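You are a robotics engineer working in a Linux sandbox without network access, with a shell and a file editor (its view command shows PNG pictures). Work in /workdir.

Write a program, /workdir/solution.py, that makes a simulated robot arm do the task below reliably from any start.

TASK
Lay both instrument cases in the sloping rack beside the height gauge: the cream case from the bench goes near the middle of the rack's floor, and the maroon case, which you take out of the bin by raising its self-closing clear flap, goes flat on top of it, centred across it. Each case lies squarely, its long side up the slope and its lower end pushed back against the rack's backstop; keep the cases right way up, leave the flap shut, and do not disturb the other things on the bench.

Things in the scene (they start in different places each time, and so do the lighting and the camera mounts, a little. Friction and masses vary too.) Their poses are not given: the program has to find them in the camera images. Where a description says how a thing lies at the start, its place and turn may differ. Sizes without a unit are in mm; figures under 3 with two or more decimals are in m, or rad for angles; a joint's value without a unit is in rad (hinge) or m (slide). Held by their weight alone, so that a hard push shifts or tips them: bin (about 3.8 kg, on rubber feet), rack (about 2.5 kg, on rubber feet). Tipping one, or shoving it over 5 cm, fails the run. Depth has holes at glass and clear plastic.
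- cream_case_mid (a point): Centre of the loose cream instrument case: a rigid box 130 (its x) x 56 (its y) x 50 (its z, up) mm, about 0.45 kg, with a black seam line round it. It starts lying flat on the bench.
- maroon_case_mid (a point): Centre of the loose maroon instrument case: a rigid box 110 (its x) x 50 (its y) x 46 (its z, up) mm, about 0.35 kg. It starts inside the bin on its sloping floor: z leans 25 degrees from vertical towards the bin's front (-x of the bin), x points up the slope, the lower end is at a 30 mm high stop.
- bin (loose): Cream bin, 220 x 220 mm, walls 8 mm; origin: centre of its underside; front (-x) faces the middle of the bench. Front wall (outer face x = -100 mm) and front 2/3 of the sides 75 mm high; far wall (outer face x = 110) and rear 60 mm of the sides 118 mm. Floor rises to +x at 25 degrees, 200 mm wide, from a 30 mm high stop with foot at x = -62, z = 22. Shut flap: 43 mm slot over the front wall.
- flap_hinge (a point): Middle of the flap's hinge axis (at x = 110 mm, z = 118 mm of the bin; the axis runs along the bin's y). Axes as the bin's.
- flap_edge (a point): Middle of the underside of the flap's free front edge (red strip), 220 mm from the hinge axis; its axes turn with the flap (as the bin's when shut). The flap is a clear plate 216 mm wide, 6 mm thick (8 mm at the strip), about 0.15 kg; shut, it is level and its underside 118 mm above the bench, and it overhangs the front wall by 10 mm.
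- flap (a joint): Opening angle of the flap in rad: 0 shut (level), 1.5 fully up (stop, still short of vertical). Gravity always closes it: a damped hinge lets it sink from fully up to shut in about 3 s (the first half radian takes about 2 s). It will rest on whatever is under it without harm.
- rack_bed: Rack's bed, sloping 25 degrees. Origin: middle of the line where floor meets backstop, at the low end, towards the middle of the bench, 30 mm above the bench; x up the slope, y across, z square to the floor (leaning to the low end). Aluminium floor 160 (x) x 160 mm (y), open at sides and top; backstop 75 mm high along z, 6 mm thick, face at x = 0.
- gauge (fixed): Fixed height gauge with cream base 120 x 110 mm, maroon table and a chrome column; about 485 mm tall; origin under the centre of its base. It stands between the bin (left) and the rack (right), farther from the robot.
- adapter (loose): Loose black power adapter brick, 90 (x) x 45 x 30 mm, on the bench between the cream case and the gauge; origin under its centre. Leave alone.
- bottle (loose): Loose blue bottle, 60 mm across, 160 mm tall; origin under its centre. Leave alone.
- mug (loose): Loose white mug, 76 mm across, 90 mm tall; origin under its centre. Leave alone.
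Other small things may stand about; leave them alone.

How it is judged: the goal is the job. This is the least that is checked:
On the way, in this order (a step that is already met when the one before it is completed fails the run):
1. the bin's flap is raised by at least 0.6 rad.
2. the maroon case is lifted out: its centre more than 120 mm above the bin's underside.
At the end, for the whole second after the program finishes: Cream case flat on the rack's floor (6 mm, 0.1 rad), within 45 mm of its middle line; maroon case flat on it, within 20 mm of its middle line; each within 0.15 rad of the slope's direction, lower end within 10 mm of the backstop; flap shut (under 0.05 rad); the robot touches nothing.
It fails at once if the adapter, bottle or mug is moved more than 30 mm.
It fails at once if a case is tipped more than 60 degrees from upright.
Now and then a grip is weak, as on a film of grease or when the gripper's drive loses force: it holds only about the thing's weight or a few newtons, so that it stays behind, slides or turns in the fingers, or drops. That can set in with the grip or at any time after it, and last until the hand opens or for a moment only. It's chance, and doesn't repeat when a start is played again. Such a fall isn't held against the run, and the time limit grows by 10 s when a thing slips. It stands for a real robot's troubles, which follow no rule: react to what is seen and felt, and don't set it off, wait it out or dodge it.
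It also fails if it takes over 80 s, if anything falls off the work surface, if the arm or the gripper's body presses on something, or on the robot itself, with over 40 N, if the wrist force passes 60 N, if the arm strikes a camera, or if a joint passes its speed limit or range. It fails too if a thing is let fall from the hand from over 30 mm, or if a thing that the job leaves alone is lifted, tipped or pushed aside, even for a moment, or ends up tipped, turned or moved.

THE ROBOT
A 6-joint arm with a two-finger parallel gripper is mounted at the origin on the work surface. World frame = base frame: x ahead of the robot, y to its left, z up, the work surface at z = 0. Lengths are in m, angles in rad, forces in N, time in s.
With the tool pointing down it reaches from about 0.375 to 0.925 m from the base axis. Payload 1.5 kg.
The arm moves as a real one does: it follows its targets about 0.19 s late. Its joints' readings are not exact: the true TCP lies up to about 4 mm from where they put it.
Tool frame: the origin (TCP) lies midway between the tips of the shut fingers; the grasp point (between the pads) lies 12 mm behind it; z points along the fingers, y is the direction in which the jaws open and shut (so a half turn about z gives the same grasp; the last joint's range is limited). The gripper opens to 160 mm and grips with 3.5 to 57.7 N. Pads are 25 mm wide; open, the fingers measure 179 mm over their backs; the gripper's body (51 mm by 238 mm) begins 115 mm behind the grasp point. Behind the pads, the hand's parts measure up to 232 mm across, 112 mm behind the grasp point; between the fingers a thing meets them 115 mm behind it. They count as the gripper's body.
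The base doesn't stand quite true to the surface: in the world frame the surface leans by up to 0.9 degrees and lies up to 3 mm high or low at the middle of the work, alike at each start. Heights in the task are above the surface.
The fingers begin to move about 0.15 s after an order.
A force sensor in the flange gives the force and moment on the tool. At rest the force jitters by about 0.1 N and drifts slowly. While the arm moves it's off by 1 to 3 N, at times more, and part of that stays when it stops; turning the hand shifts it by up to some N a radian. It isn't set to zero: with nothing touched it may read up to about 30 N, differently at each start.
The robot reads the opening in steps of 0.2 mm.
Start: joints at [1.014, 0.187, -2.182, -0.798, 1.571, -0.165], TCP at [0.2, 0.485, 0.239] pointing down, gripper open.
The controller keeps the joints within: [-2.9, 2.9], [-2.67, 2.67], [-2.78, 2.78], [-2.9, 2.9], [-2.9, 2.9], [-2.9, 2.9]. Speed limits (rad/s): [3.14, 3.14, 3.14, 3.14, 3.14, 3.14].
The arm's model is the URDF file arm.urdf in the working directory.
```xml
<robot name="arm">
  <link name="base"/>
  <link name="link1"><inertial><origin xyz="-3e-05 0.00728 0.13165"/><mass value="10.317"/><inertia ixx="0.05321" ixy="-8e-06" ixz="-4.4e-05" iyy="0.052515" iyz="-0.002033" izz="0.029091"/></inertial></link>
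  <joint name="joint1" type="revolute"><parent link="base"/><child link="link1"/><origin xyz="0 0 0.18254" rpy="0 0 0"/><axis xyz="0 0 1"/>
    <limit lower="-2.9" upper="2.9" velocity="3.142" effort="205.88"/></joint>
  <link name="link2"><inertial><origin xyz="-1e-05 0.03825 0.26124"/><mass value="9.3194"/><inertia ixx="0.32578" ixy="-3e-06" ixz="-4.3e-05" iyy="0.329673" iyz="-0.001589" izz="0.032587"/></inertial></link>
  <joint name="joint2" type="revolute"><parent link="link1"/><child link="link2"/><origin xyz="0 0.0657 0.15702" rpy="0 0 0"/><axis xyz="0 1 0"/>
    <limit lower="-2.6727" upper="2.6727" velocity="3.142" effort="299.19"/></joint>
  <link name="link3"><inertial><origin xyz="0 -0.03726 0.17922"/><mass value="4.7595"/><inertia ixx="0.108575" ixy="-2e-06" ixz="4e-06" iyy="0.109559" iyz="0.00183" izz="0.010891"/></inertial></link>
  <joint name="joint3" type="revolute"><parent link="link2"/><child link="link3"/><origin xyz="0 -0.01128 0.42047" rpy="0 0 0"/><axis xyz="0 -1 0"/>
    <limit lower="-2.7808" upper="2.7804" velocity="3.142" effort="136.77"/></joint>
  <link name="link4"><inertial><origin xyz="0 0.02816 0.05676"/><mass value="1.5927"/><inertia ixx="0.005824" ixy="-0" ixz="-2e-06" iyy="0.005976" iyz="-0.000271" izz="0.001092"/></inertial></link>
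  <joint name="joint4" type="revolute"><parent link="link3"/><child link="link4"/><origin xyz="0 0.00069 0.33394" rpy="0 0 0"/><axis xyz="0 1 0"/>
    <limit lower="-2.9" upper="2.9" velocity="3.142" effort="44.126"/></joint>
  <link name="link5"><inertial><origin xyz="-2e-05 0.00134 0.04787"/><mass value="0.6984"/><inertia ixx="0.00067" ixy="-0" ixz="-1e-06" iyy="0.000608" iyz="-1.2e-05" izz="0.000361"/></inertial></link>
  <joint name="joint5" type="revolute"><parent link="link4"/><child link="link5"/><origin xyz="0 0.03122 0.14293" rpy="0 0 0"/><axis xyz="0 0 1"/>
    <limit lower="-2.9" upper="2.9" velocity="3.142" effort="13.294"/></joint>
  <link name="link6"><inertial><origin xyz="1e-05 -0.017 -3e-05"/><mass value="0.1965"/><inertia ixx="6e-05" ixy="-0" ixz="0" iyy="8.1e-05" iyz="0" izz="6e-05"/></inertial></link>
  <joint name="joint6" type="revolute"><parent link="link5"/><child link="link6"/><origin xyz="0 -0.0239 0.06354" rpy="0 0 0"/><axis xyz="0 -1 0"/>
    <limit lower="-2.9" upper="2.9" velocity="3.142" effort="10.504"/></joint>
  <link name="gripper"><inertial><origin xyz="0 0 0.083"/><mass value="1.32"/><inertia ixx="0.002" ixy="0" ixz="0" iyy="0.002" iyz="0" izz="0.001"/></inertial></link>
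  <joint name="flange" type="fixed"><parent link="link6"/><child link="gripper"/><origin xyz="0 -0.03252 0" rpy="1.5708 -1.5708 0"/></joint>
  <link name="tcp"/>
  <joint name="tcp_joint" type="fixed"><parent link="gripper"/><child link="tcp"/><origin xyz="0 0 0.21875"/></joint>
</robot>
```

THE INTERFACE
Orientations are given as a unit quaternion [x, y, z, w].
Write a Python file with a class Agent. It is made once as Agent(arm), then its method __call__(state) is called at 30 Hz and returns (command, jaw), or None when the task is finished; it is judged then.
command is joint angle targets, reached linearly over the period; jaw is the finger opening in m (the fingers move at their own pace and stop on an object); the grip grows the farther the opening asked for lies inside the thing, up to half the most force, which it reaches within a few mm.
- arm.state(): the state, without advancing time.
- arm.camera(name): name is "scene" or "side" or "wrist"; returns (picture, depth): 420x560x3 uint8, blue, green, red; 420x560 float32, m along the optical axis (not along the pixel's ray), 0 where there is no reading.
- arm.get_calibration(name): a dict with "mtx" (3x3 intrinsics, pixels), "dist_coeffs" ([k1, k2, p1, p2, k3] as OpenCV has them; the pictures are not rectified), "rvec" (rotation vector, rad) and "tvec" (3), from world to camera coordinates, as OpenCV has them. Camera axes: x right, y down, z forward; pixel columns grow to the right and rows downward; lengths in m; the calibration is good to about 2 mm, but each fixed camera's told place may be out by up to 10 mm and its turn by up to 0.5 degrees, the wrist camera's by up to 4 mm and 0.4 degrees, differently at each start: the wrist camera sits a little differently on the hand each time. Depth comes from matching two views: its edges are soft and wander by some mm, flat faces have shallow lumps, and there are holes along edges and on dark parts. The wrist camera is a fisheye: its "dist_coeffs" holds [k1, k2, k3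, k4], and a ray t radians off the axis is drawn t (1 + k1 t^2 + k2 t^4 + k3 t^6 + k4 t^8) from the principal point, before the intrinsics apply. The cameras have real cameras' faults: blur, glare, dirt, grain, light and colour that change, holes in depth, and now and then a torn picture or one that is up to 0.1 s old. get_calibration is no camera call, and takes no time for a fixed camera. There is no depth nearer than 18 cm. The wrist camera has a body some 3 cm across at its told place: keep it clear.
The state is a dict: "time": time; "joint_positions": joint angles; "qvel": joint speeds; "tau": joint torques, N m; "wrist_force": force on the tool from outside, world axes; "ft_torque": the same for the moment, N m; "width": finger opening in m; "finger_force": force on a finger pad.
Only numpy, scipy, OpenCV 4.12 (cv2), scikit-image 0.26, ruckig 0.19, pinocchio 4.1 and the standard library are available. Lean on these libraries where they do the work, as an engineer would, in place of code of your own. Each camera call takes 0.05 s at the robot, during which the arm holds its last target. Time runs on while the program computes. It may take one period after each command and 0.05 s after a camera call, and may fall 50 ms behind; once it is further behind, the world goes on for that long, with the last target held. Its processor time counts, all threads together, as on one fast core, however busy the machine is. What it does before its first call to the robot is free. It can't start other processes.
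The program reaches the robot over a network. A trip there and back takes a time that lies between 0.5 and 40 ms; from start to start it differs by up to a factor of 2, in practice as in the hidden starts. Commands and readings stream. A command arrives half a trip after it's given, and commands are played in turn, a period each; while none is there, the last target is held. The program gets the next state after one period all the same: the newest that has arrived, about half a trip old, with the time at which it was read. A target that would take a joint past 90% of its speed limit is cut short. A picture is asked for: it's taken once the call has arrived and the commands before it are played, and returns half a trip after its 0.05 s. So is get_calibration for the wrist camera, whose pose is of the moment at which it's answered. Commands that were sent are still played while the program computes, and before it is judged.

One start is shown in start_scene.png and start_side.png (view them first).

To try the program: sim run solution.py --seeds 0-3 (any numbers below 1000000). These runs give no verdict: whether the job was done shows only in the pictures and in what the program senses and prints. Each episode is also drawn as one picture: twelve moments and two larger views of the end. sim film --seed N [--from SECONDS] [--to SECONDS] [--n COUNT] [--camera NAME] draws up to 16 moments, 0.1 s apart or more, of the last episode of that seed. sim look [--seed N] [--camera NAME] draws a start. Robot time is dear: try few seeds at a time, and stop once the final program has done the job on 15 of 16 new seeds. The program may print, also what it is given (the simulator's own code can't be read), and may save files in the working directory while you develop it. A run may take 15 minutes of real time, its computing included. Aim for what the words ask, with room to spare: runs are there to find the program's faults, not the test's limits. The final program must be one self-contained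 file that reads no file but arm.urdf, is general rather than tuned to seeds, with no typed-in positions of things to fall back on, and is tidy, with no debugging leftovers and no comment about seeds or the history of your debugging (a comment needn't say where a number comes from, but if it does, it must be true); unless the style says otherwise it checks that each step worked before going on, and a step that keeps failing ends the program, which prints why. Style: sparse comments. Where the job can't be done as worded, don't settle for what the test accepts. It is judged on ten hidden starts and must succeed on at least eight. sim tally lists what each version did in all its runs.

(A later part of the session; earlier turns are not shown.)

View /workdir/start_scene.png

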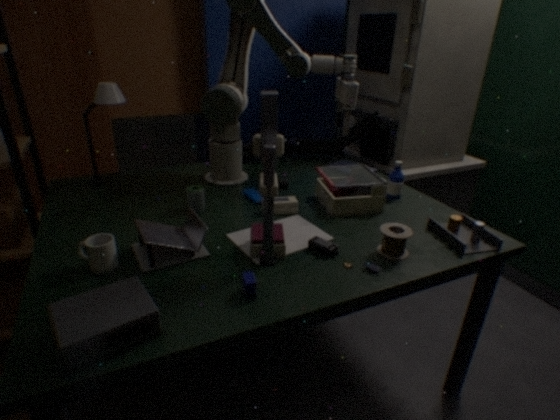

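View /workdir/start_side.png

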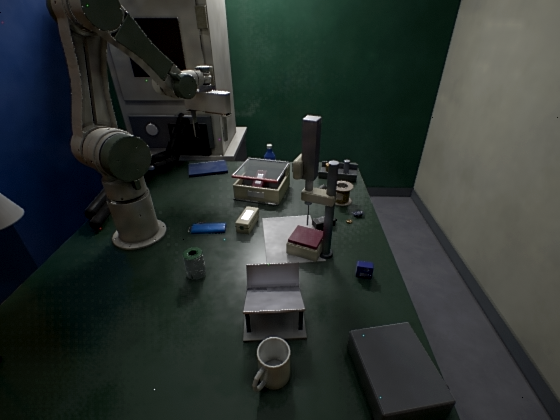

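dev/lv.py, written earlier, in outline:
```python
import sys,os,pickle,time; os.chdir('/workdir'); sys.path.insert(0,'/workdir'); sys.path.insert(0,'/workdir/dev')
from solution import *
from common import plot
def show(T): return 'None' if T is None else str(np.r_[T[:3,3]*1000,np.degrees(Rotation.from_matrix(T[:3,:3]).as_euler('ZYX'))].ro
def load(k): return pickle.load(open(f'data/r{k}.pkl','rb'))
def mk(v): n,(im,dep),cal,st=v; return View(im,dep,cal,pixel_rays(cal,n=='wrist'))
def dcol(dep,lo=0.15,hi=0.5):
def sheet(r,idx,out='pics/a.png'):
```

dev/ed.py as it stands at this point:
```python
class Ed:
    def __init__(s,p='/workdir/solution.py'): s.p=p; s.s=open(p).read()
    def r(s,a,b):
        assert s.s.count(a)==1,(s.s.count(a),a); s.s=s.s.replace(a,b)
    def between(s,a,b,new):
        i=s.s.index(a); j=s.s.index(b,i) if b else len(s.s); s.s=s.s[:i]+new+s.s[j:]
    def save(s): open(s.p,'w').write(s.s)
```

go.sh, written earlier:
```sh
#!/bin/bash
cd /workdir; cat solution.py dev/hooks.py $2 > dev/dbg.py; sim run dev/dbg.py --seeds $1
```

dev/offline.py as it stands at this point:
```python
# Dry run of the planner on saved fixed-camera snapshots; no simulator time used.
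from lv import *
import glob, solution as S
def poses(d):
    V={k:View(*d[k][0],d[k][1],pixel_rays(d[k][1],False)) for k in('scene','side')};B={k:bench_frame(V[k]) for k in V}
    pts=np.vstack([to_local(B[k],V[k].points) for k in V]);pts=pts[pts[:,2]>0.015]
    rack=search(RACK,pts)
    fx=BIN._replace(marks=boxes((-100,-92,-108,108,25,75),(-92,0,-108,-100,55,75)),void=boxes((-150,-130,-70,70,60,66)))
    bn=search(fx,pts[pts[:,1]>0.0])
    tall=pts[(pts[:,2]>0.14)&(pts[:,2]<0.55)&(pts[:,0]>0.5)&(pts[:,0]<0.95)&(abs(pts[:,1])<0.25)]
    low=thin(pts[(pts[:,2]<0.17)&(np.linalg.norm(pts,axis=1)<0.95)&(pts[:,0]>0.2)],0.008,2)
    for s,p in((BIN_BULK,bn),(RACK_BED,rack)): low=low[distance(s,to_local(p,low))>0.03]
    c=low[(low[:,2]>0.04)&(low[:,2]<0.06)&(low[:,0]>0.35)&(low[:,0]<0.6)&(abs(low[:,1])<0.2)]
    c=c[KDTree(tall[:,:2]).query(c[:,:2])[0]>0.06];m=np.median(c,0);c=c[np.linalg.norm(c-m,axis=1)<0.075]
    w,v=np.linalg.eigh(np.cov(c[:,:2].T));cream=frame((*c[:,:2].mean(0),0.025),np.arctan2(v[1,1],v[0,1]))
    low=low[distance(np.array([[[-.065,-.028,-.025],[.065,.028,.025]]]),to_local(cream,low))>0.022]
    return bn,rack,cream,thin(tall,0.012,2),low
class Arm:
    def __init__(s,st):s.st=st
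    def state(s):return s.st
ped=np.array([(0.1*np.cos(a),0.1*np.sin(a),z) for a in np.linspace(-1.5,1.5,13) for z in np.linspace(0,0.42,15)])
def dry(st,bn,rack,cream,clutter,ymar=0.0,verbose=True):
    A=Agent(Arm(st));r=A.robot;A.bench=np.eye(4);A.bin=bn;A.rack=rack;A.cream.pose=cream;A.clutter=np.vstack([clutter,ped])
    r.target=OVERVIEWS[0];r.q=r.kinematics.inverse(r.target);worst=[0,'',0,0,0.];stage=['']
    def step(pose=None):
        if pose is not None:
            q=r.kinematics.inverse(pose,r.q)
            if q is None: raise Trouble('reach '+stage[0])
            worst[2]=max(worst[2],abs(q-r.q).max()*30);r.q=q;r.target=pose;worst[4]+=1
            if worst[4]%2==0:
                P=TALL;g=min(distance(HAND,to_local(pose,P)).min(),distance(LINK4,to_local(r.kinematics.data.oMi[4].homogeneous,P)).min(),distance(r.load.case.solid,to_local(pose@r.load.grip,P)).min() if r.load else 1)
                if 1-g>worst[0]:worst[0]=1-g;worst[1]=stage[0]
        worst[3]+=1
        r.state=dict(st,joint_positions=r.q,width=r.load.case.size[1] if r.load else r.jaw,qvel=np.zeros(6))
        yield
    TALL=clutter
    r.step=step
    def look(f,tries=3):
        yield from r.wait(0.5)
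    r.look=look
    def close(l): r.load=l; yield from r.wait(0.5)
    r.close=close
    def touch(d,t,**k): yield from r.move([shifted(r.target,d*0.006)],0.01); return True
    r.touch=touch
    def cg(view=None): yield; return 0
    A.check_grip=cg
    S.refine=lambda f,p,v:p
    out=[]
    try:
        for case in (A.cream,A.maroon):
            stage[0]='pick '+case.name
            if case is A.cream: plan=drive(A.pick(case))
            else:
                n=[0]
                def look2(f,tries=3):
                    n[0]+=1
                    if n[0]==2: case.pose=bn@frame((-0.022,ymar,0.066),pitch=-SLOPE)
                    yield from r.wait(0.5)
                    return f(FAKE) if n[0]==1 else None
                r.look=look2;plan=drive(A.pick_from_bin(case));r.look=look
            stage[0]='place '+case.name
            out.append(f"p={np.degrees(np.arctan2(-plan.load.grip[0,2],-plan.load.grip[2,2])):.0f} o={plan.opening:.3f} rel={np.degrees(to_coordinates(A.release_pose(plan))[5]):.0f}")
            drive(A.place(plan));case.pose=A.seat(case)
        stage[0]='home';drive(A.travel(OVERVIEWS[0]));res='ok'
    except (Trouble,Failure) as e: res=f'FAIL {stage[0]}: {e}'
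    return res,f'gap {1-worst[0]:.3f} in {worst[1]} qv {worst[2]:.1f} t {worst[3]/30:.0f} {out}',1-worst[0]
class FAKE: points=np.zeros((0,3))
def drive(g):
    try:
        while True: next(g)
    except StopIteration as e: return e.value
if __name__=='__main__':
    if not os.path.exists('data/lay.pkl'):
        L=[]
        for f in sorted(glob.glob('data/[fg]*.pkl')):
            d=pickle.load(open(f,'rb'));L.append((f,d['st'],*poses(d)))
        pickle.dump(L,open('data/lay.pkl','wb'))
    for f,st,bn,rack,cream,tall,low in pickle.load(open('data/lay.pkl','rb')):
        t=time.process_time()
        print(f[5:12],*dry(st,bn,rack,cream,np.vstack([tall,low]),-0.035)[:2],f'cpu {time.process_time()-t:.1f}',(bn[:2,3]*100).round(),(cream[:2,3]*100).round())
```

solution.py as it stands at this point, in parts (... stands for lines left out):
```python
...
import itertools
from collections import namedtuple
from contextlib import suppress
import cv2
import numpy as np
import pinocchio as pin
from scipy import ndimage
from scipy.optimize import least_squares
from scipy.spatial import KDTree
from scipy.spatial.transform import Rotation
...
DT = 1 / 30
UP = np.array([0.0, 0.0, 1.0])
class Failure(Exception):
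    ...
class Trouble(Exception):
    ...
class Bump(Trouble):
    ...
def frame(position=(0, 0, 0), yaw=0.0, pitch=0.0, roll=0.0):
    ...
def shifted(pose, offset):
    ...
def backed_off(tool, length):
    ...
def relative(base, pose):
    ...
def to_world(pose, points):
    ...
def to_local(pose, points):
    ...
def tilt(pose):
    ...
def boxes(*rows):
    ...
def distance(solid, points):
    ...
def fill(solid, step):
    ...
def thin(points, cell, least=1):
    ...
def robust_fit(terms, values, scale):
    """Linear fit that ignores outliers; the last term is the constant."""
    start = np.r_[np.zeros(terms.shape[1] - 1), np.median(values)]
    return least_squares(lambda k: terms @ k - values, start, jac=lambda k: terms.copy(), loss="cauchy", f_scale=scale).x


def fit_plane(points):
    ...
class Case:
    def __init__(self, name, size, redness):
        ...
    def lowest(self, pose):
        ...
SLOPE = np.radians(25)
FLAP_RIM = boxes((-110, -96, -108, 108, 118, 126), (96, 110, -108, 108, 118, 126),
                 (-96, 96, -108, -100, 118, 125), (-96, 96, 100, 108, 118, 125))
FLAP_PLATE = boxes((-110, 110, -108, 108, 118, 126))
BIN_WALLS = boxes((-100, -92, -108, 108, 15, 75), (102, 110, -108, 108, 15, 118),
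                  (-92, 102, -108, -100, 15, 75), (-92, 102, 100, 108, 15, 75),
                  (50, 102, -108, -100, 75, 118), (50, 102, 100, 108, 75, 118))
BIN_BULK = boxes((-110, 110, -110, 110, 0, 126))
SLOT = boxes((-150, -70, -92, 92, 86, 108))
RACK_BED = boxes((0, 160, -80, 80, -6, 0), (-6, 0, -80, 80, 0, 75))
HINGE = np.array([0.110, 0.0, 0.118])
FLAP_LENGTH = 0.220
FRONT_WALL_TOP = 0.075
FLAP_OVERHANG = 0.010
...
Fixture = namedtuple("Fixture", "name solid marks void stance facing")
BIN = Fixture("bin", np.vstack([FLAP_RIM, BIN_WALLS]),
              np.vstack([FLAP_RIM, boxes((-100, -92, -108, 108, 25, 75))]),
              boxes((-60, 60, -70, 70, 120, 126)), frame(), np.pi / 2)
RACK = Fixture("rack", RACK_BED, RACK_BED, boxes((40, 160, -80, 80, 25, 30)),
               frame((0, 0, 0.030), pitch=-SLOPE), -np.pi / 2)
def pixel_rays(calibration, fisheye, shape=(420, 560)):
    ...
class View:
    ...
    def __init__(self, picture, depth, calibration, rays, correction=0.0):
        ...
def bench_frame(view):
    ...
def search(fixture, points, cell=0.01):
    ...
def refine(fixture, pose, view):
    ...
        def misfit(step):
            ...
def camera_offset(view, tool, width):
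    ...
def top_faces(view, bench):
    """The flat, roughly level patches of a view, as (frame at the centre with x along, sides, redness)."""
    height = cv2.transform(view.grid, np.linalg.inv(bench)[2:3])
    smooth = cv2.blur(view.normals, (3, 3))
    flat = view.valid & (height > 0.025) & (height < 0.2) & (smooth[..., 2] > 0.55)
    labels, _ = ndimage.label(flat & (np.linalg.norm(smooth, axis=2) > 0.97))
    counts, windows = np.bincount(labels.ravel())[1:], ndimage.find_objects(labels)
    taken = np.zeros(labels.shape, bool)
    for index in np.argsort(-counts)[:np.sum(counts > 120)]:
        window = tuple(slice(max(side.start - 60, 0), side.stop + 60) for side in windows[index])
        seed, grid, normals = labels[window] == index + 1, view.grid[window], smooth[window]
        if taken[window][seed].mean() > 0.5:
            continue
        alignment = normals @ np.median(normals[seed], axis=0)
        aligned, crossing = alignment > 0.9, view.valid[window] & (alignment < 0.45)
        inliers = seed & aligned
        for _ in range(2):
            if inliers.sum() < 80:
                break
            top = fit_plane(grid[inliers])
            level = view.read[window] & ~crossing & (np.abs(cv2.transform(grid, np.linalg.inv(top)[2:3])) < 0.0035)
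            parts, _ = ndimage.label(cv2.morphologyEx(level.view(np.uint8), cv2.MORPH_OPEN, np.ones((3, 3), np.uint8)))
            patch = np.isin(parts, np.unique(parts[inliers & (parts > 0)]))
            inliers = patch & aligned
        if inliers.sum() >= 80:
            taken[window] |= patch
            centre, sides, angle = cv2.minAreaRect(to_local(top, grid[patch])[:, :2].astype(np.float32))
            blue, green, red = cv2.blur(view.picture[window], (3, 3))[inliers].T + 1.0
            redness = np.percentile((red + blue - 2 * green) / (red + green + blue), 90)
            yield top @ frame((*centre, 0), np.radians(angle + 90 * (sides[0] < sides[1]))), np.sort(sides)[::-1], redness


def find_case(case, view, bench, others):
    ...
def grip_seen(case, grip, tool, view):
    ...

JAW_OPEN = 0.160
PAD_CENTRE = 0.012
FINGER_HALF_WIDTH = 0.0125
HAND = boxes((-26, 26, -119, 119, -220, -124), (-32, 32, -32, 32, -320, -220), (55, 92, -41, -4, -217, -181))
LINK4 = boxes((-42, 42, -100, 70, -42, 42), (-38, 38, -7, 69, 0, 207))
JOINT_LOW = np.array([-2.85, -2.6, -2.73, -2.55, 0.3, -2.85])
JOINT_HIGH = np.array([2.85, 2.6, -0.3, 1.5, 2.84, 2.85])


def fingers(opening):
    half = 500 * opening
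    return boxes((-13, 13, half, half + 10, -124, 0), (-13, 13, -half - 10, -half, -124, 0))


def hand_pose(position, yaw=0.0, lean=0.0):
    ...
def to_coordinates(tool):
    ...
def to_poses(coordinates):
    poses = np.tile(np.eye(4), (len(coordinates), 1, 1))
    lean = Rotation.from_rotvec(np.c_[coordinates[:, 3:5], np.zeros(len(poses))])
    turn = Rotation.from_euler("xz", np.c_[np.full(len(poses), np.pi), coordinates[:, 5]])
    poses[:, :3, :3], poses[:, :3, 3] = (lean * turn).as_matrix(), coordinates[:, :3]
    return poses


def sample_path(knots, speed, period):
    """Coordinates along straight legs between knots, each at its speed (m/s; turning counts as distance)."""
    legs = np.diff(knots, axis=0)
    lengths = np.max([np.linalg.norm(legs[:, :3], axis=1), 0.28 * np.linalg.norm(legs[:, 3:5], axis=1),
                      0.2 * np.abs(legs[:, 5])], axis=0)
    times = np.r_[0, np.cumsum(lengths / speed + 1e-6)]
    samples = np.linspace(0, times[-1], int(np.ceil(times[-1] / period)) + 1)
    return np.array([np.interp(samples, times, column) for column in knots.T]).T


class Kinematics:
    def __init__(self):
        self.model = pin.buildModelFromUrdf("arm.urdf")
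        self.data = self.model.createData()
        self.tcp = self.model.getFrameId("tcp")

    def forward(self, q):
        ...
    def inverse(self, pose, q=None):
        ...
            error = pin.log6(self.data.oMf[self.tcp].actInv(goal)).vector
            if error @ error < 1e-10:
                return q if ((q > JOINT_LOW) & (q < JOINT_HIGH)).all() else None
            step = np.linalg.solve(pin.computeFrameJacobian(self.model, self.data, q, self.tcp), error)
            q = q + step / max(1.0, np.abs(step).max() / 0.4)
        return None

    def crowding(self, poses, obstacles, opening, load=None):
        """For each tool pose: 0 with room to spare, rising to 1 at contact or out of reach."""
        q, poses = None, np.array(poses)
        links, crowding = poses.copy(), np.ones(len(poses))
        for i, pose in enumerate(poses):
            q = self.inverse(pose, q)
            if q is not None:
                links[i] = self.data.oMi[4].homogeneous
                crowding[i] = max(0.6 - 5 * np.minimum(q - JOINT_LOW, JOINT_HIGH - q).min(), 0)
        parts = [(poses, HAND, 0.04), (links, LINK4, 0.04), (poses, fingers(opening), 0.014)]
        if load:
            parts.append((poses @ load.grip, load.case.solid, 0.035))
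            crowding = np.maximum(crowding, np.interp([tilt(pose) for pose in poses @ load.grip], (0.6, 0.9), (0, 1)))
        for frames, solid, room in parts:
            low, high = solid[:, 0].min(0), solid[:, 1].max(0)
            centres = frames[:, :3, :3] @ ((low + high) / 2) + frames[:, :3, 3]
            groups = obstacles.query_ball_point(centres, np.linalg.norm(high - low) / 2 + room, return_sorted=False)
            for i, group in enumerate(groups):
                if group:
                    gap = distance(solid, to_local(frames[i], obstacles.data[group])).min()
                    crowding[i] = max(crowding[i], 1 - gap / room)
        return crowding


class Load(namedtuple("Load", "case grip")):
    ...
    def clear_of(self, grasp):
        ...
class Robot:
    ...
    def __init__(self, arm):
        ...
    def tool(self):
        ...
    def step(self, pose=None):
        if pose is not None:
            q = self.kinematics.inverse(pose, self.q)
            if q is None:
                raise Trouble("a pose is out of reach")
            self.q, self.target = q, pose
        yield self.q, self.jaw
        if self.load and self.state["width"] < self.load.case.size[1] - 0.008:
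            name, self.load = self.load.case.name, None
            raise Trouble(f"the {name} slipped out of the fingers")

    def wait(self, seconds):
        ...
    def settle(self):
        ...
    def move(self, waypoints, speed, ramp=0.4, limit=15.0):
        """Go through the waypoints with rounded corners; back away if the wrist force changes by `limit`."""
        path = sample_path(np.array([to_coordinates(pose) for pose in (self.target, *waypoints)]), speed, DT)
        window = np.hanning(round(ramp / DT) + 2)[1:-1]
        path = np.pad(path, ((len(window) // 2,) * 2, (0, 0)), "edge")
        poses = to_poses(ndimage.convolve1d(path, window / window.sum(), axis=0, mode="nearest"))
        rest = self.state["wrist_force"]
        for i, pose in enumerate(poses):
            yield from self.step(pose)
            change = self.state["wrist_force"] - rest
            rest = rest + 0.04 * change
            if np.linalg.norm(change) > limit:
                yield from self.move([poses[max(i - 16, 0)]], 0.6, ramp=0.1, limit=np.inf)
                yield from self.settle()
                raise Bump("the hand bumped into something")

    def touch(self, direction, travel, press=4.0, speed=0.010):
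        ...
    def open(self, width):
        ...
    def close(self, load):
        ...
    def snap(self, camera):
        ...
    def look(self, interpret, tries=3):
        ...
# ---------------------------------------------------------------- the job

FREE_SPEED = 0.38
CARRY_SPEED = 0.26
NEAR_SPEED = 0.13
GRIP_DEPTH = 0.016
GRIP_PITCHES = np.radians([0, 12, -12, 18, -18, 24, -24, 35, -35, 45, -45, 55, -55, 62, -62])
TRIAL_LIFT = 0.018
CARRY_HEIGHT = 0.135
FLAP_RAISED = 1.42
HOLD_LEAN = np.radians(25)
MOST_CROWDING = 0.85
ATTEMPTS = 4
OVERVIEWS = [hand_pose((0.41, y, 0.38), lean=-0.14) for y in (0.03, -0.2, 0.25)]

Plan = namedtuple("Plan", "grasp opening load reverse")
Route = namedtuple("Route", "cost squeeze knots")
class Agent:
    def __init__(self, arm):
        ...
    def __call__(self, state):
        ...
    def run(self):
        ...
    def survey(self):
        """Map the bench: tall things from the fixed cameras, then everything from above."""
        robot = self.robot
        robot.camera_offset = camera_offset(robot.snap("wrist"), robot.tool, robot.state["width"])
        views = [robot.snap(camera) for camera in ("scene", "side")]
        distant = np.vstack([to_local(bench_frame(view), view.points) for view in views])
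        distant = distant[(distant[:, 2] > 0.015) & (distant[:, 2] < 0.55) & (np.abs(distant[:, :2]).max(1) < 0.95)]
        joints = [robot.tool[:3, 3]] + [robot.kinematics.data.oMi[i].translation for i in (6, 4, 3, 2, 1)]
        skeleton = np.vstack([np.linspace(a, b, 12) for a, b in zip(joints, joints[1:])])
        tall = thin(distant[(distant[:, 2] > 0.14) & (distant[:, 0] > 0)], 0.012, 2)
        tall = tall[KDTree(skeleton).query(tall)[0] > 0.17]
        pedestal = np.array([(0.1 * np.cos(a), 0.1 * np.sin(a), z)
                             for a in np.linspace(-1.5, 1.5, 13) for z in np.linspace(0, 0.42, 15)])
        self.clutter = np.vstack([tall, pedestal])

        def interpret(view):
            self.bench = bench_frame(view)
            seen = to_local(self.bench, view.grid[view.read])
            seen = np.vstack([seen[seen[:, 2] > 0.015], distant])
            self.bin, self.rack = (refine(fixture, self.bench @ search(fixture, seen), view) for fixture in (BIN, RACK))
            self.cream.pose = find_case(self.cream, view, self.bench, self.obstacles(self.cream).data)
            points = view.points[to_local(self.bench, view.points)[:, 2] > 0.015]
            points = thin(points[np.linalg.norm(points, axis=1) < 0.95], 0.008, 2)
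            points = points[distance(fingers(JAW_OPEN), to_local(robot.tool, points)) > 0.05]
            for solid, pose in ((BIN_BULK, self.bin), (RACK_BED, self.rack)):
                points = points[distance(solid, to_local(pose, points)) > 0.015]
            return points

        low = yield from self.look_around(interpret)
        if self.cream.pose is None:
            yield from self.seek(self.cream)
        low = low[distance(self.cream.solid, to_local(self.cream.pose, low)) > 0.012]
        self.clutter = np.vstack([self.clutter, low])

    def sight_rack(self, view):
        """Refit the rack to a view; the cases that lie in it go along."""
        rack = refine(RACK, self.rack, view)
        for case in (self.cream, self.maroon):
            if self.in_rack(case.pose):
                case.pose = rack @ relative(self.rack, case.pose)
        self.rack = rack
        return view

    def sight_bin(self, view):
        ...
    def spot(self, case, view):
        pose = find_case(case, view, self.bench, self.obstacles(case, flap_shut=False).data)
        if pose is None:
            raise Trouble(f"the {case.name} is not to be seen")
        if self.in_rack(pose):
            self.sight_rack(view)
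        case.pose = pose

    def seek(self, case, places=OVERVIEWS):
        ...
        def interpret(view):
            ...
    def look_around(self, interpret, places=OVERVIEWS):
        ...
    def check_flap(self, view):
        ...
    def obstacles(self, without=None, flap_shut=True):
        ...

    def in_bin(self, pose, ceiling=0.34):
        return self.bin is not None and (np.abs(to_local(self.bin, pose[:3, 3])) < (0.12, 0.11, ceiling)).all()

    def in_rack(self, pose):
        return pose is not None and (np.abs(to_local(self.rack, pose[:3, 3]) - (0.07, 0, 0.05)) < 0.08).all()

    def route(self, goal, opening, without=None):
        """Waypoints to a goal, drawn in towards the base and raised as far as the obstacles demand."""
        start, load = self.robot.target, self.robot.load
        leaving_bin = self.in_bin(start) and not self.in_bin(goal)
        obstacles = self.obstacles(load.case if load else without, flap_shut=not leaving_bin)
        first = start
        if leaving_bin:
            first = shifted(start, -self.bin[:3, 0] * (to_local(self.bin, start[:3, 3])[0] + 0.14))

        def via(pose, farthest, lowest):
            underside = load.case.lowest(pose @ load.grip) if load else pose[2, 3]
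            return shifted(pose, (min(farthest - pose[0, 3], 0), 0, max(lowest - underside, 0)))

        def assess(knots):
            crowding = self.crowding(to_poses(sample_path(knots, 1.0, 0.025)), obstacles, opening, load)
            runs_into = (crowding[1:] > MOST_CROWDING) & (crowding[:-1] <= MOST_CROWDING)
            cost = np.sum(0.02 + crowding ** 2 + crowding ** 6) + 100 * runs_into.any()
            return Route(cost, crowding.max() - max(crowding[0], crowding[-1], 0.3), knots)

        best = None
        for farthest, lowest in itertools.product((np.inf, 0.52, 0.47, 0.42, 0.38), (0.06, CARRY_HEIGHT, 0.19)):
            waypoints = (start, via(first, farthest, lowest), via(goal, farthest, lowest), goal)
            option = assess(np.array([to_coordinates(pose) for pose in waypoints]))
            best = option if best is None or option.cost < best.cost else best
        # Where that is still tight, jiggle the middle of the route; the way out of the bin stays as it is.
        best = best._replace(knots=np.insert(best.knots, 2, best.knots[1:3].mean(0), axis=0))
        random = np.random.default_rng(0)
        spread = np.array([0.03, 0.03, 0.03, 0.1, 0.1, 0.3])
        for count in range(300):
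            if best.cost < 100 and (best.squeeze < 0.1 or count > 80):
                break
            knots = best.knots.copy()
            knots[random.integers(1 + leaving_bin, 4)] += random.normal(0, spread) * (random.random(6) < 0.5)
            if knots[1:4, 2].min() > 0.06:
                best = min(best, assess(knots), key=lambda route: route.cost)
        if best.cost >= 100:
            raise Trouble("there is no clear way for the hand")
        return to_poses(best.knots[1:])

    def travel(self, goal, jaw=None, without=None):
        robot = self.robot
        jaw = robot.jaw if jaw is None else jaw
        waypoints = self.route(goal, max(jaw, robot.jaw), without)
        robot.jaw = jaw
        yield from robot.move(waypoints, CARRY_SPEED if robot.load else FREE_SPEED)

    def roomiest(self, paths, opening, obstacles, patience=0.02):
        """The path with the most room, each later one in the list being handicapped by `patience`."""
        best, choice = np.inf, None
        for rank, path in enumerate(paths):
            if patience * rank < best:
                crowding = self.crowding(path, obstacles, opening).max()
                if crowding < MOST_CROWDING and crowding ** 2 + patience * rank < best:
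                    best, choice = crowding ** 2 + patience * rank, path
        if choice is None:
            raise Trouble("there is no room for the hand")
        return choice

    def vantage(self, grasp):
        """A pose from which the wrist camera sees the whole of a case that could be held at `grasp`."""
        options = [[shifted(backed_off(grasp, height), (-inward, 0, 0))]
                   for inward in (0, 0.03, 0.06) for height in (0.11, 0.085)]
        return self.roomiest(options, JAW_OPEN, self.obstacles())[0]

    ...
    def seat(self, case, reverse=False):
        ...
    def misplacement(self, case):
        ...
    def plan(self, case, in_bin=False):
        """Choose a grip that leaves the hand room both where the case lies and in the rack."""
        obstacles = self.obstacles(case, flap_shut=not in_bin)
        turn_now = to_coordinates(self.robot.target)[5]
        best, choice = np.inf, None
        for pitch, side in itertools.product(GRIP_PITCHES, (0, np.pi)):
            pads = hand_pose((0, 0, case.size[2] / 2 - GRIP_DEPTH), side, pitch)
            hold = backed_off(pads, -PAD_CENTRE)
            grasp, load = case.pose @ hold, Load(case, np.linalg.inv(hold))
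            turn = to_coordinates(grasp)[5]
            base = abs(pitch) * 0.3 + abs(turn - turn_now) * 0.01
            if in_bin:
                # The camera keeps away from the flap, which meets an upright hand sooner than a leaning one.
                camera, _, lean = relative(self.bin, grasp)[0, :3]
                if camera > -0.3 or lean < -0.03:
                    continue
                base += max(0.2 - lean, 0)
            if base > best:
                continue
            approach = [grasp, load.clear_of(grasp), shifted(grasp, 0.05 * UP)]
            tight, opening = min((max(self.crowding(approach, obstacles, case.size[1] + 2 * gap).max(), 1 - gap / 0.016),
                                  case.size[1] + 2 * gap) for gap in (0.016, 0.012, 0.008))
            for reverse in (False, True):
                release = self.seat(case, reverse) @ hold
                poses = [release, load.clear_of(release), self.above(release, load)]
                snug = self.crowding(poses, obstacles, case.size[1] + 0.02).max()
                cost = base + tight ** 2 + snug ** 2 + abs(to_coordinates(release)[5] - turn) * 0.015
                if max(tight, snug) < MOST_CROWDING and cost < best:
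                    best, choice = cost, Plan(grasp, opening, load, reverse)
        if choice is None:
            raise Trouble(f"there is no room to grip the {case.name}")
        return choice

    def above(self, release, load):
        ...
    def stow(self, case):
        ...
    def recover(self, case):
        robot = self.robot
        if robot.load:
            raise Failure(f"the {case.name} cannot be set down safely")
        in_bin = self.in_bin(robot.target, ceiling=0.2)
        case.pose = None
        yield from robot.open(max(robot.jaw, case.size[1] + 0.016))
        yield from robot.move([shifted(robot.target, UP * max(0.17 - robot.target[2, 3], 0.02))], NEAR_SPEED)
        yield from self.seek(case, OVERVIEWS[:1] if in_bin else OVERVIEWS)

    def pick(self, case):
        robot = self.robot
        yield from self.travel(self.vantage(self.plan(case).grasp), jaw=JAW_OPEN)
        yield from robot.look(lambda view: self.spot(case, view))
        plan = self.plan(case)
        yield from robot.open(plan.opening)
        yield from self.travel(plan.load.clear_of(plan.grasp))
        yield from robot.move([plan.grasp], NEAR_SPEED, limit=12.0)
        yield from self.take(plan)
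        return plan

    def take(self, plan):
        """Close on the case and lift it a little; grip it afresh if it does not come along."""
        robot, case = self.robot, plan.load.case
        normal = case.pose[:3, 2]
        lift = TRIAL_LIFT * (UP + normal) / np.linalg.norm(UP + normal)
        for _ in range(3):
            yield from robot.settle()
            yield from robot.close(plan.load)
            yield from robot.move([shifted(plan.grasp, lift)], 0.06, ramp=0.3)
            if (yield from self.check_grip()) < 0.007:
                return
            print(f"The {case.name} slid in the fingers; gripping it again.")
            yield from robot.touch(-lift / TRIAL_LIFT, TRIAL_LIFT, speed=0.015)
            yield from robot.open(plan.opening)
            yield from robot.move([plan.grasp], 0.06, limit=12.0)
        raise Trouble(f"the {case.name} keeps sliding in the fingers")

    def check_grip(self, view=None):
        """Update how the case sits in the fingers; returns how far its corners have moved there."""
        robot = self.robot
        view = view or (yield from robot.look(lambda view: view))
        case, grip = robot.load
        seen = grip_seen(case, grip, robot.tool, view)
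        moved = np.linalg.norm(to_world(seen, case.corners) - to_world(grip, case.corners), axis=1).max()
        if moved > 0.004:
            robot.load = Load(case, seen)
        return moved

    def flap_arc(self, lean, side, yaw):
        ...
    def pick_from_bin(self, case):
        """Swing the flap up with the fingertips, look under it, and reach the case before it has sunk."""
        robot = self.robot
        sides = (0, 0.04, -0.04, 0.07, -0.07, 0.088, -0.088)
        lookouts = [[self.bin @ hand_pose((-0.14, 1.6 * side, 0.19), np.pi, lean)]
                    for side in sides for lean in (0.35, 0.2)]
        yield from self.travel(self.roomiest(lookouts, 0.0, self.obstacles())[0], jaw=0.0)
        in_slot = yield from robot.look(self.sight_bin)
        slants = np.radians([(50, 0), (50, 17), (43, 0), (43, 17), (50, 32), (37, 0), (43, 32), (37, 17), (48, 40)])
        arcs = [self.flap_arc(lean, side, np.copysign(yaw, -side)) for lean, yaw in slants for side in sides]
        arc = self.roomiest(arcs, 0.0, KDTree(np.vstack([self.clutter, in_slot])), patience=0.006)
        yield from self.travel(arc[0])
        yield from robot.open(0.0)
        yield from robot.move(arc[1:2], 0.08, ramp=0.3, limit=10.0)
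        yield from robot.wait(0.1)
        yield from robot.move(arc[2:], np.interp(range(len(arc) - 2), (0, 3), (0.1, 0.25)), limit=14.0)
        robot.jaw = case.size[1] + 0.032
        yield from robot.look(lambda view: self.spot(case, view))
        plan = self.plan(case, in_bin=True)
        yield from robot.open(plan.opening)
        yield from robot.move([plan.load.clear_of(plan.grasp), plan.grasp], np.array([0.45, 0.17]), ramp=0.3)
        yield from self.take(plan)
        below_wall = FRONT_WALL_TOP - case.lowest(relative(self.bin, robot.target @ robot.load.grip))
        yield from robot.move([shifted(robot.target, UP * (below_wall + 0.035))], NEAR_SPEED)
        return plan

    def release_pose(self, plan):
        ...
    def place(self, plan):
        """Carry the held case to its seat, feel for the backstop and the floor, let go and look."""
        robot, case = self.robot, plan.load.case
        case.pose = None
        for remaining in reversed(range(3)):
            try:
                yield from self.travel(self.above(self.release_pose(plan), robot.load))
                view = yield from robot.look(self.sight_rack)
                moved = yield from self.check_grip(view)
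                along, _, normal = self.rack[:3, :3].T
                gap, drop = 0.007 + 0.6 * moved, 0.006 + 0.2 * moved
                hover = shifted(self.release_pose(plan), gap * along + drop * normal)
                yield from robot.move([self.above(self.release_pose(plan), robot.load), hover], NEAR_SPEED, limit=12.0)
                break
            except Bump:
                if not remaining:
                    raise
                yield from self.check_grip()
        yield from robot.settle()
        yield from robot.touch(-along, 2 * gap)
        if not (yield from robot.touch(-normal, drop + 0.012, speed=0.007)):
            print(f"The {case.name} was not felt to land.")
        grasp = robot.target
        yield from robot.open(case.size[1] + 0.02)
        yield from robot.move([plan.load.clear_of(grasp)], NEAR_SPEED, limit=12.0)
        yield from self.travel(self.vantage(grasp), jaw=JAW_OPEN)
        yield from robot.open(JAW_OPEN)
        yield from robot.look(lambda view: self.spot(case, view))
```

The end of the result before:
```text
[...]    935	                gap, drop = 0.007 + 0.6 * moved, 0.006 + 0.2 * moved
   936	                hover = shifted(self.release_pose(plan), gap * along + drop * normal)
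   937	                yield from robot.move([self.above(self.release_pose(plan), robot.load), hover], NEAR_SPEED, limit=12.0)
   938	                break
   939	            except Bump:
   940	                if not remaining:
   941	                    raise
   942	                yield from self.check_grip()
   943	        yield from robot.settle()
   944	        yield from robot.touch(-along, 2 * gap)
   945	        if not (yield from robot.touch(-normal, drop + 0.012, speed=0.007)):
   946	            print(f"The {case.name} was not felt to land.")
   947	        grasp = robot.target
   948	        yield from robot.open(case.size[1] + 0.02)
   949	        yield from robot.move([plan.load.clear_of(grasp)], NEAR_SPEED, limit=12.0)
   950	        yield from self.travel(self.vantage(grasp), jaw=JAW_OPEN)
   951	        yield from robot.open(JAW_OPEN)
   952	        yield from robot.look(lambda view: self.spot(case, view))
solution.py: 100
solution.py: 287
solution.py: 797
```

```bash
cd /workdir/dev; cat > t10.py <<'E'
from lv import *
import glob
for f in glob.glob('data/r*.pkl')+glob.glob('data/old/r*.pkl'):
    try:r=pickle.load(open(f,'rb'))
    except Exception: continue
    L=[l for l in r['log'] if l[1] is not None];rest=None;best=(0,0)
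    for a,b in zip(L,L[1:]):
        F=b[0]['wrist_force']
        if np.abs(a[1][0]-b[1][0]).max()<0.002 or rest is None: rest=F;continue
        c=F-rest;rest=rest+0.04*c;best=max(best,(round(float(np.linalg.norm(c)),1),round(b[0]['time'],1)))
    print(f,best,[l.split('check_grip')[1].split()[0] for l in r['lines'] if 'check_grip' in l])
traces(pickle.load(open('data/old/r573140.pkl','rb')),25,31)
E
python3 t10.py
```

View /workdir/pics/b.png

```text
data/r550667.pkl (6.4, 7.8) ['0.0005', '0.0004', '0.0045', '0.0002', '0.0003']
data/r572622.pkl (6.8, 18.5) ['0.0044', '0.0009', '0.0010', '0.0003', '0.0003']
data/r548532.pkl (7.3, 7.9) ['0.0001', '0.0003', '0.0019', '0.0487']
data/r571797.pkl (8.0, 7.7) ['0.0005', '0.0005', '0.0003']
data/old/r573140.pkl (9.5, 26.9) ['0.0009', '0.0007', '0.0006', '0.0006', '0.0009']
data/old/r591394.pkl (10.4, 15.1) ['0.0002', '0.0007', '0.0004', '0.0007']
data/old/r559773.pkl (6.9, 27.5) ['0.0005', '0.0002', '0.0015', '0.0017']
data/old/r572231.pkl (9.2, 28.6) ['0.0035', '0.0036', '0.0004', '0.0006']
data/old/r583944.pkl (9.0, 26.3) ['0.0002', '0.0001', '0.0018', '0.0018']
data/old/r550667.pkl (6.7, 7.7) ['0.0009', '0.0006', '0.0046', '0.0011']
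data/old/r572622.pkl (5.8, 28.1) ['0.0005', '0.0006', '0.0004', '0.0003']
data/old/r548532.pkl (7.8, 7.8) ['0.0002', '0.0003', '0.0019', '0.0019']
data/old/r539425.pkl (7.4, 8.0) ['0.0006', '0.0010', '0.0007', '0.0006']
data/old/r571797.pkl (8.2, 7.7) ['0.0004', '0.0002', '0.0006', '0.0004']
```

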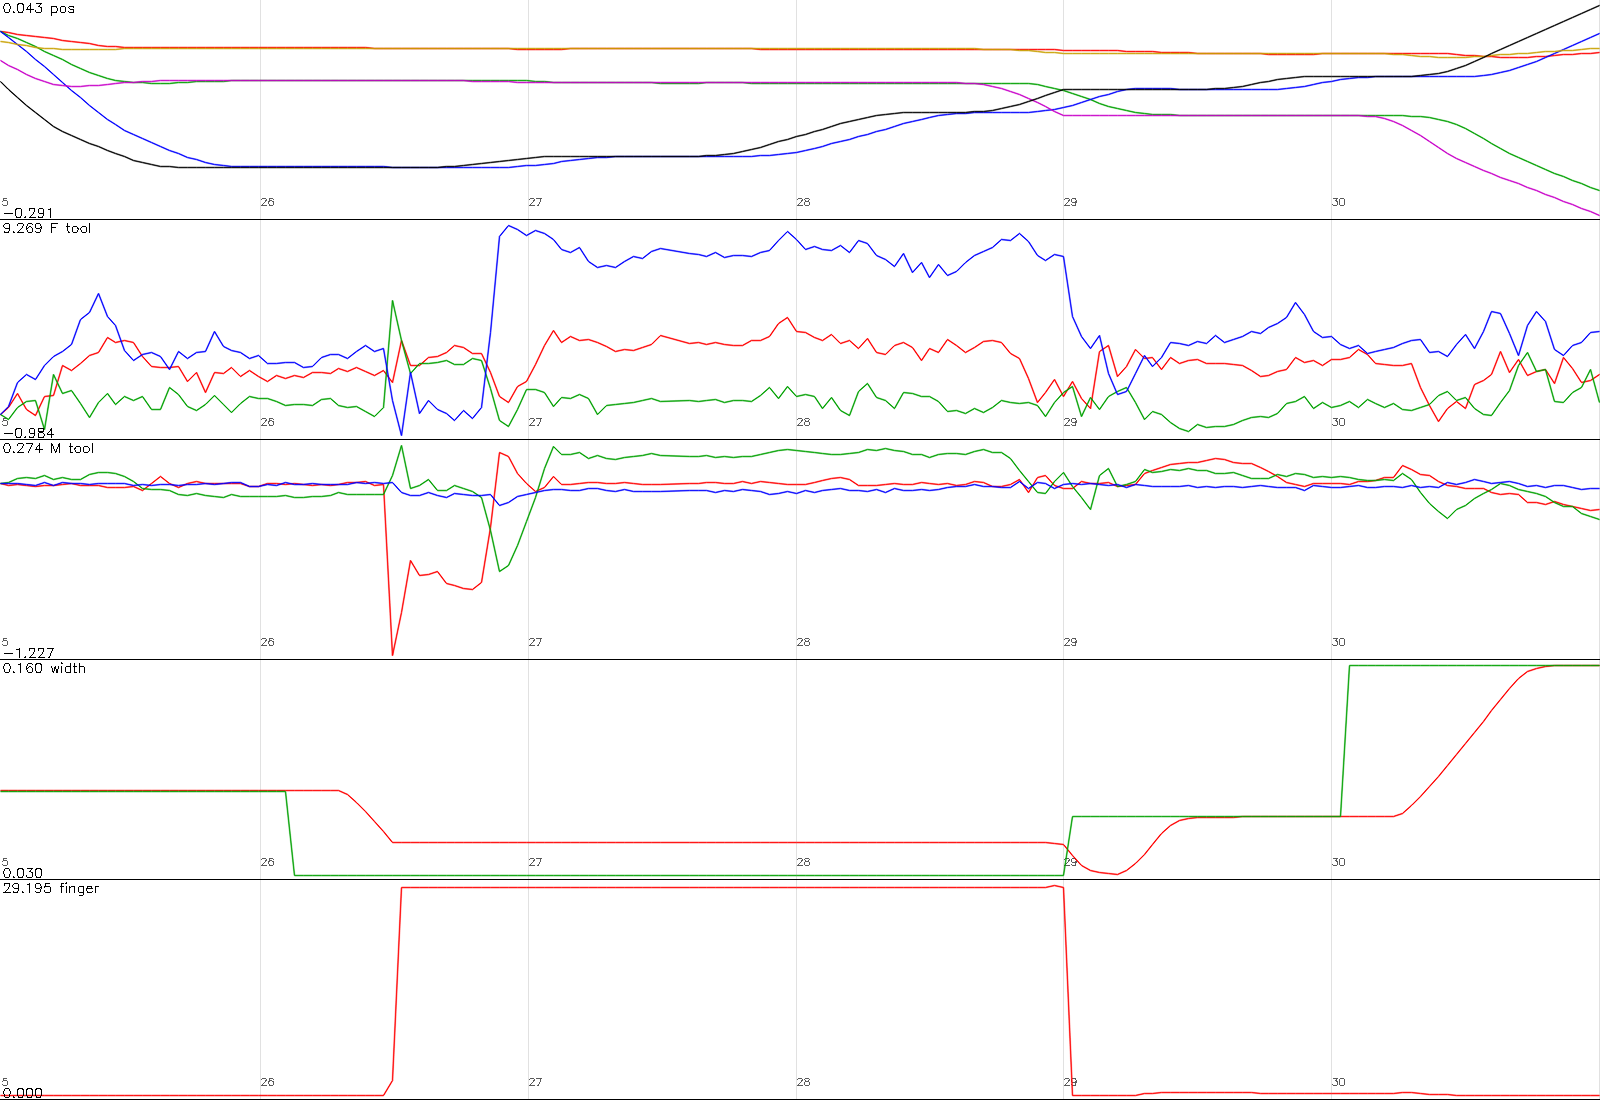

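```bash
cd /workdir; python3 - <<'E'
import sys; sys.path.insert(0,'dev')
from ed import Ed
e=Ed()
e.r('''    return least_squares(lambda k: terms @ k - values, start, jac=lambda k: terms.copy(), loss="cauchy", f_scale=scale).x''',
'''    return least_squares(lambda k: terms @ k - values, start, loss="cauchy", f_scale=scale).x''')
e.r('''            yield top @ frame((*centre, 0), np.radians(angle + 90 * (sides[0] < sides[1]))), np.sort(sides)[::-1], redness
''','''            along = np.radians(angle + 90 * (sides[0] < sides[1]))
            yield top @ frame((*centre, 0), along), np.sort(sides)[::-1], redness
''')
e.between("def sample_path","class Kinematics",'''def trajectory(knots, speed, ramp):
    """A pose for each period along straight legs between knots, smoothed over `ramp` seconds.

    `speed` is in m/s, for all legs or for each; leaning and turning count as distance.
    """
    legs = np.diff(knots, axis=0)
    lengths = np.max([np.linalg.norm(legs[:, :3], axis=1), 0.28 * np.linalg.norm(legs[:, 3:5], axis=1),
                      0.2 * np.abs(legs[:, 5])], axis=0)
    times = np.r_[0, np.cumsum(lengths / speed + 1e-6)]
    window = np.hanning(round(ramp / DT) + 2)[1:-1]
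    samples = np.arange(-(len(window) // 2), np.ceil(times[-1] / DT) + len(window) // 2 + 1) * DT
    path = np.array([np.interp(samples, times, column) for column in knots.T]).T
    return to_poses(ndimage.convolve1d(path, window / window.sum(), axis=0, mode="nearest"))


''')
e.r('''    def crowding(self''','''    def follow(self, poses, q):
        """Joint angles along a path that starts at q."""
        path = [q]
        for pose in poses:
            path.append(self.inverse(pose, path[-1]))
            if path[-1] is None:
                raise Trouble("a pose is out of reach")
        return np.array(path)

    def crowding(self''')
e.r('''            q = self.kinematics.inverse(pose, self.q)
            if q is None:
                raise Trouble("a pose is out of reach")
            self.q, self.target = q, pose
''','''            self.q, self.target = self.kinematics.follow([pose], self.q)[-1], pose
''')
e.between("        path = sample_path(np.array([to_co","        rest = self.state",'''        knots = np.array([to_coordinates(pose) for pose in (self.target, *waypoints)])
        joints = self.kinematics.follow(trajectory(knots, speed, ramp), self.q)
        haste = np.abs(np.diff(joints, axis=0)).max() / (JOINT_SPEED * DT)
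        poses = trajectory(knots, speed / max(haste, 1.0), ramp)
''')
e.r("2.84, 2.85])\n","2.84, 2.85])\nJOINT_SPEED = 2.2\n")
e.between("    def route(self","        first = start",'''    def route(self, goal, opening, speed, ramp):
        """Waypoints to a goal, drawn in towards the base and raised as far as the obstacles demand."""
        start, load = self.robot.target, self.robot.load
        leaving_bin = self.in_bin(start) and not self.in_bin(goal)
        obstacles = self.obstacles(load.case if load else None, flap_shut=not leaving_bin)
''')
e.r('''            crowding = self.crowding(to_poses(sample_path(knots, 1.0, 0.025)), obstacles, opening, load)
''','''            poses = trajectory(knots, speed, ramp)[::round(0.025 / (speed * DT))]
            crowding = self.crowding(poses, obstacles, opening, load)
''')
e.between("    def travel(","    def roomiest",'''    def travel(self, goal, jaw=None):
        robot = self.robot
        jaw = robot.jaw if jaw is None else jaw
        speed, ramp = (CARRY_SPEED, 0.6) if robot.load else (FREE_SPEED, 0.4)
        waypoints = self.route(goal, max(jaw, robot.jaw), speed, ramp)
        robot.jaw = jaw
        yield from robot.move(waypoints, speed, ramp)

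''')
e.r("for height in (0.11, 0.085)]","for height in (0.11, 0.085, 0.16)]")
e.r('''            tight, opening = min((max(self.crowding(approach, obstacles, case.size[1] + 2 * gap).max(), 1 - gap / 0.016),
                                  case.size[1] + 2 * gap) for gap in (0.016, 0.012, 0.008))
''','''            tight, opening = min((max(*self.crowding(approach, obstacles, width), narrowness), width)
                                 for narrowness, width in zip((0, 0.25, 0.5), case.size[1] + (0.032, 0.024, 0.016)))
''')
e.r('''case.size[1] + (0.032, 0.024, 0.016)))''','''case.size[1] + JAW_PLAY))''')
e.r("TRIAL_LIFT = 0.018\n","JAW_PLAY = np.array([0.032, 0.024, 0.016])\nRELEASE_PLAY = 0.020\nTRIAL_LIFT = 0.018\n")
e.r("obstacles, case.size[1] + 0.02)","obstacles, case.size[1] + RELEASE_PLAY)")
e.r("robot.open(case.size[1] + 0.02)","robot.open(case.size[1] + RELEASE_PLAY)")
e.r("robot.jaw = case.size[1] + 0.032","robot.jaw = case.size[1] + JAW_PLAY[0]")
e.r("case.size[1] + 0.016))","case.size[1] + JAW_PLAY[-1]))")
e.r('''        robot = self.robot
        if robot.load:
            raise Failure(f"the {case.name} cannot be set down safely")
''','''        """Put down whatever is still held, get clear and find the case again."""
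        robot = self.robot
        with suppress(Trouble):
            if robot.load and (yield from robot.touch(-UP, 0.2, speed=0.012)):
                robot.load = None
        if robot.load:
            raise Failure(f"the {case.name} cannot be set down safely")
''')
e.r('''        yield from self.travel(self.vantage(self.plan(case).grasp), jaw=JAW_OPEN)
        yield from robot.look(lambda view: self.spot(case, view))
''','''        with suppress(Trouble):  # Without a close look, the view from above has to do.
            yield from self.travel(self.vantage(self.plan(case).grasp), jaw=JAW_OPEN)
            yield from robot.look(lambda view: self.spot(case, view))
''')
e.r('''            yield from robot.move([shifted(plan.grasp, lift)], 0.06, ramp=0.3)
            if (yield from self.check_grip()) < 0.007:
                return
            print(f"The {case.name} slid in the fingers; gripping it again.")
''','''            yield from self.check_grip()
            yield from robot.move([shifted(plan.grasp, lift)], 0.06, ramp=0.3, limit=30.0)
            if (yield from self.check_grip()) < 0.006 and robot.state["finger_force"] > 10:
                return
            print(f"The grip on the {case.name} is weak; taking hold again.")
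''')
e.r('''        moved = np.linalg.norm(to_world(seen, case.corners) - to_world(grip, case.corners), axis=1).max()
        if moved > 0.004:
            robot.load = Load(case, seen)
        return moved
''','''        robot.load = Load(case, seen)
        return np.linalg.norm(to_world(seen, case.corners) - to_world(grip, case.corners), axis=1).max()
''')
e.save()
E
awk 'length>120{print FILENAME": "FNR}' solution.py; cd dev; sed -i 's/A.place(plan));case.pose=A.seat(case)/A.place(plan));case.pose=A.seat(case)/; s/qvel=np.zeros(6))/qvel=np.zeros(6),finger_force=29)/' offline.py; OMP_NUM_THREADS=1 python3 offline.py | cut -c1-80 | awk '{print $1,$2,$4,$6,$7,$10,$12}' | paste - - -; mv ../data/r* ../data/old/; ./go.sh 101-101 dev/inject.py; grep -A40 INJECT ../data/r583944.txt | grep -v -e route -e 'sight_rack' -e 'cream' | cut -c1-200
```

```text
f539425 ok 0.022 pick cream 2.0 32	f551603 ok 0.039 place cream 2.2 34	f551960 ok 0.030 pick cream 1.9 33
f555185 ok 0.038 pick maroon 1.7 31	f556511 ok 0.045 pick cream 2.2 33	f557120 ok 0.027 place maroon 2.2 33
f565569 FAIL maroon there is for hand	f567553 ok 0.047 place maroon 2.0 32	f570607 ok 0.037 place maroon 2.0 32
f571380 ok 0.046 pick maroon 1.4 32	f571916 ok 0.032 place maroon 2.3 33	f572147 ok 0.022 pick cream 2.1 32
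f572231 ok 0.031 pick cream 2.2 35	f573140 ok 0.030 pick cream 1.7 33	f576068 ok 0.034 place cream 1.9 34
f579907 ok 0.033 place cream 1.7 34	f580597 ok 0.036 pick cream 1.6 32	f580860 ok 0.024 pick maroon 2.1 35
f588475 ok 0.031 pick maroon 2.2 33	f591394 ok 0.051 place cream 2.2 34	g0.pkl ok 0.030 place maroon 2.2 32
g1.pkl ok 0.043 place cream 2.3 34	g2.pkl ok 0.028 place maroon 2.1 33	g3.pkl ok 0.032 place maroon 2.1 33
g4.pkl ok 0.037 place cream 2.3 32	g5.pkl ok 0.050 place maroon 1.5 32	
seed 101: ran (60.09 s, 2.18 s of it while the program computed)
  peaks (forces smoothed over 0.04 s; joint_speed as a share of its limit): {'wrist_N': 9.32, 'joint_speed': 0.59}
  printed:
    29.3 INJECT wall
    29.8 Trying again: the maroon case slipped out of the fingers.
    58.6 Both cases are in the rack and the flap is shut.
       cream case [65.1  1.6 25.3  0.5  0.9 -0.9]
       maroon case [  53.9    3.9   73.2 -179.8    0.     0. ]
       log 583944
seed 101 drawn, picture: /workdir/pics/film_53_101.png
1 run
 29.3 >>> INJECT wall
 29.8 >>> Trying again: the maroon case slipped out of the fingers.
 29.8- 36.9 recover 
 36.9 roomiest cpu=0.00 [2]
 38.8 roomiest cpu=0.01 [3]
 43.0 spot cpu=0.02 maroon case [540.6 130.   87.1  84.   42.1  -0.5] in rack [-207.4   71.8  157.6  171.7   16.9    4.8] in bin [-65.3  21.7  82.    0.8  41.7   0.9]
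 43.0 plan cpu=0.01 [ 541.3  137.3   80.6  -95.6   12.9 -179.6] open 0.082 grip [  5.7  -0.   -8.  180.  -55.  180. ] rev True
 44.9- 45.4 close 0.0499 28.8
 45.4- 45.5 check_grip 0.0000 [  5.7  -0.   -8.  180.  -55.  180. ]
 46.3- 46.5 check_grip 0.0000 [  5.7  -0.   -8.  180.  -55.  180. ]
 36.9- 47.5 pick_from_bin 
 49.8- 49.8 check_grip 0.0000 [  5.7  -0.   -8.  180.  -55.  180. ]
 51.0- 53.0 touch True [ 495.9 -135.4  126. ]
 53.0- 54.5 touch True [ 496.2 -137.5  121.6]
 56.0 roomiest cpu=0.00 [0]
 56.9 spot cpu=0.04 maroon case [ 499.3 -149.6  126.5   94.6   25.6   -1.2] in rack [  53.9    3.9   73.2 -179.8    0.     0. ] in bin [-348.    33.5  119.9   10.9   25.    -0.1]
 47.5- 56.9 place 
 58.6 >>> Both cases are in the rack and the flap is shut.
```

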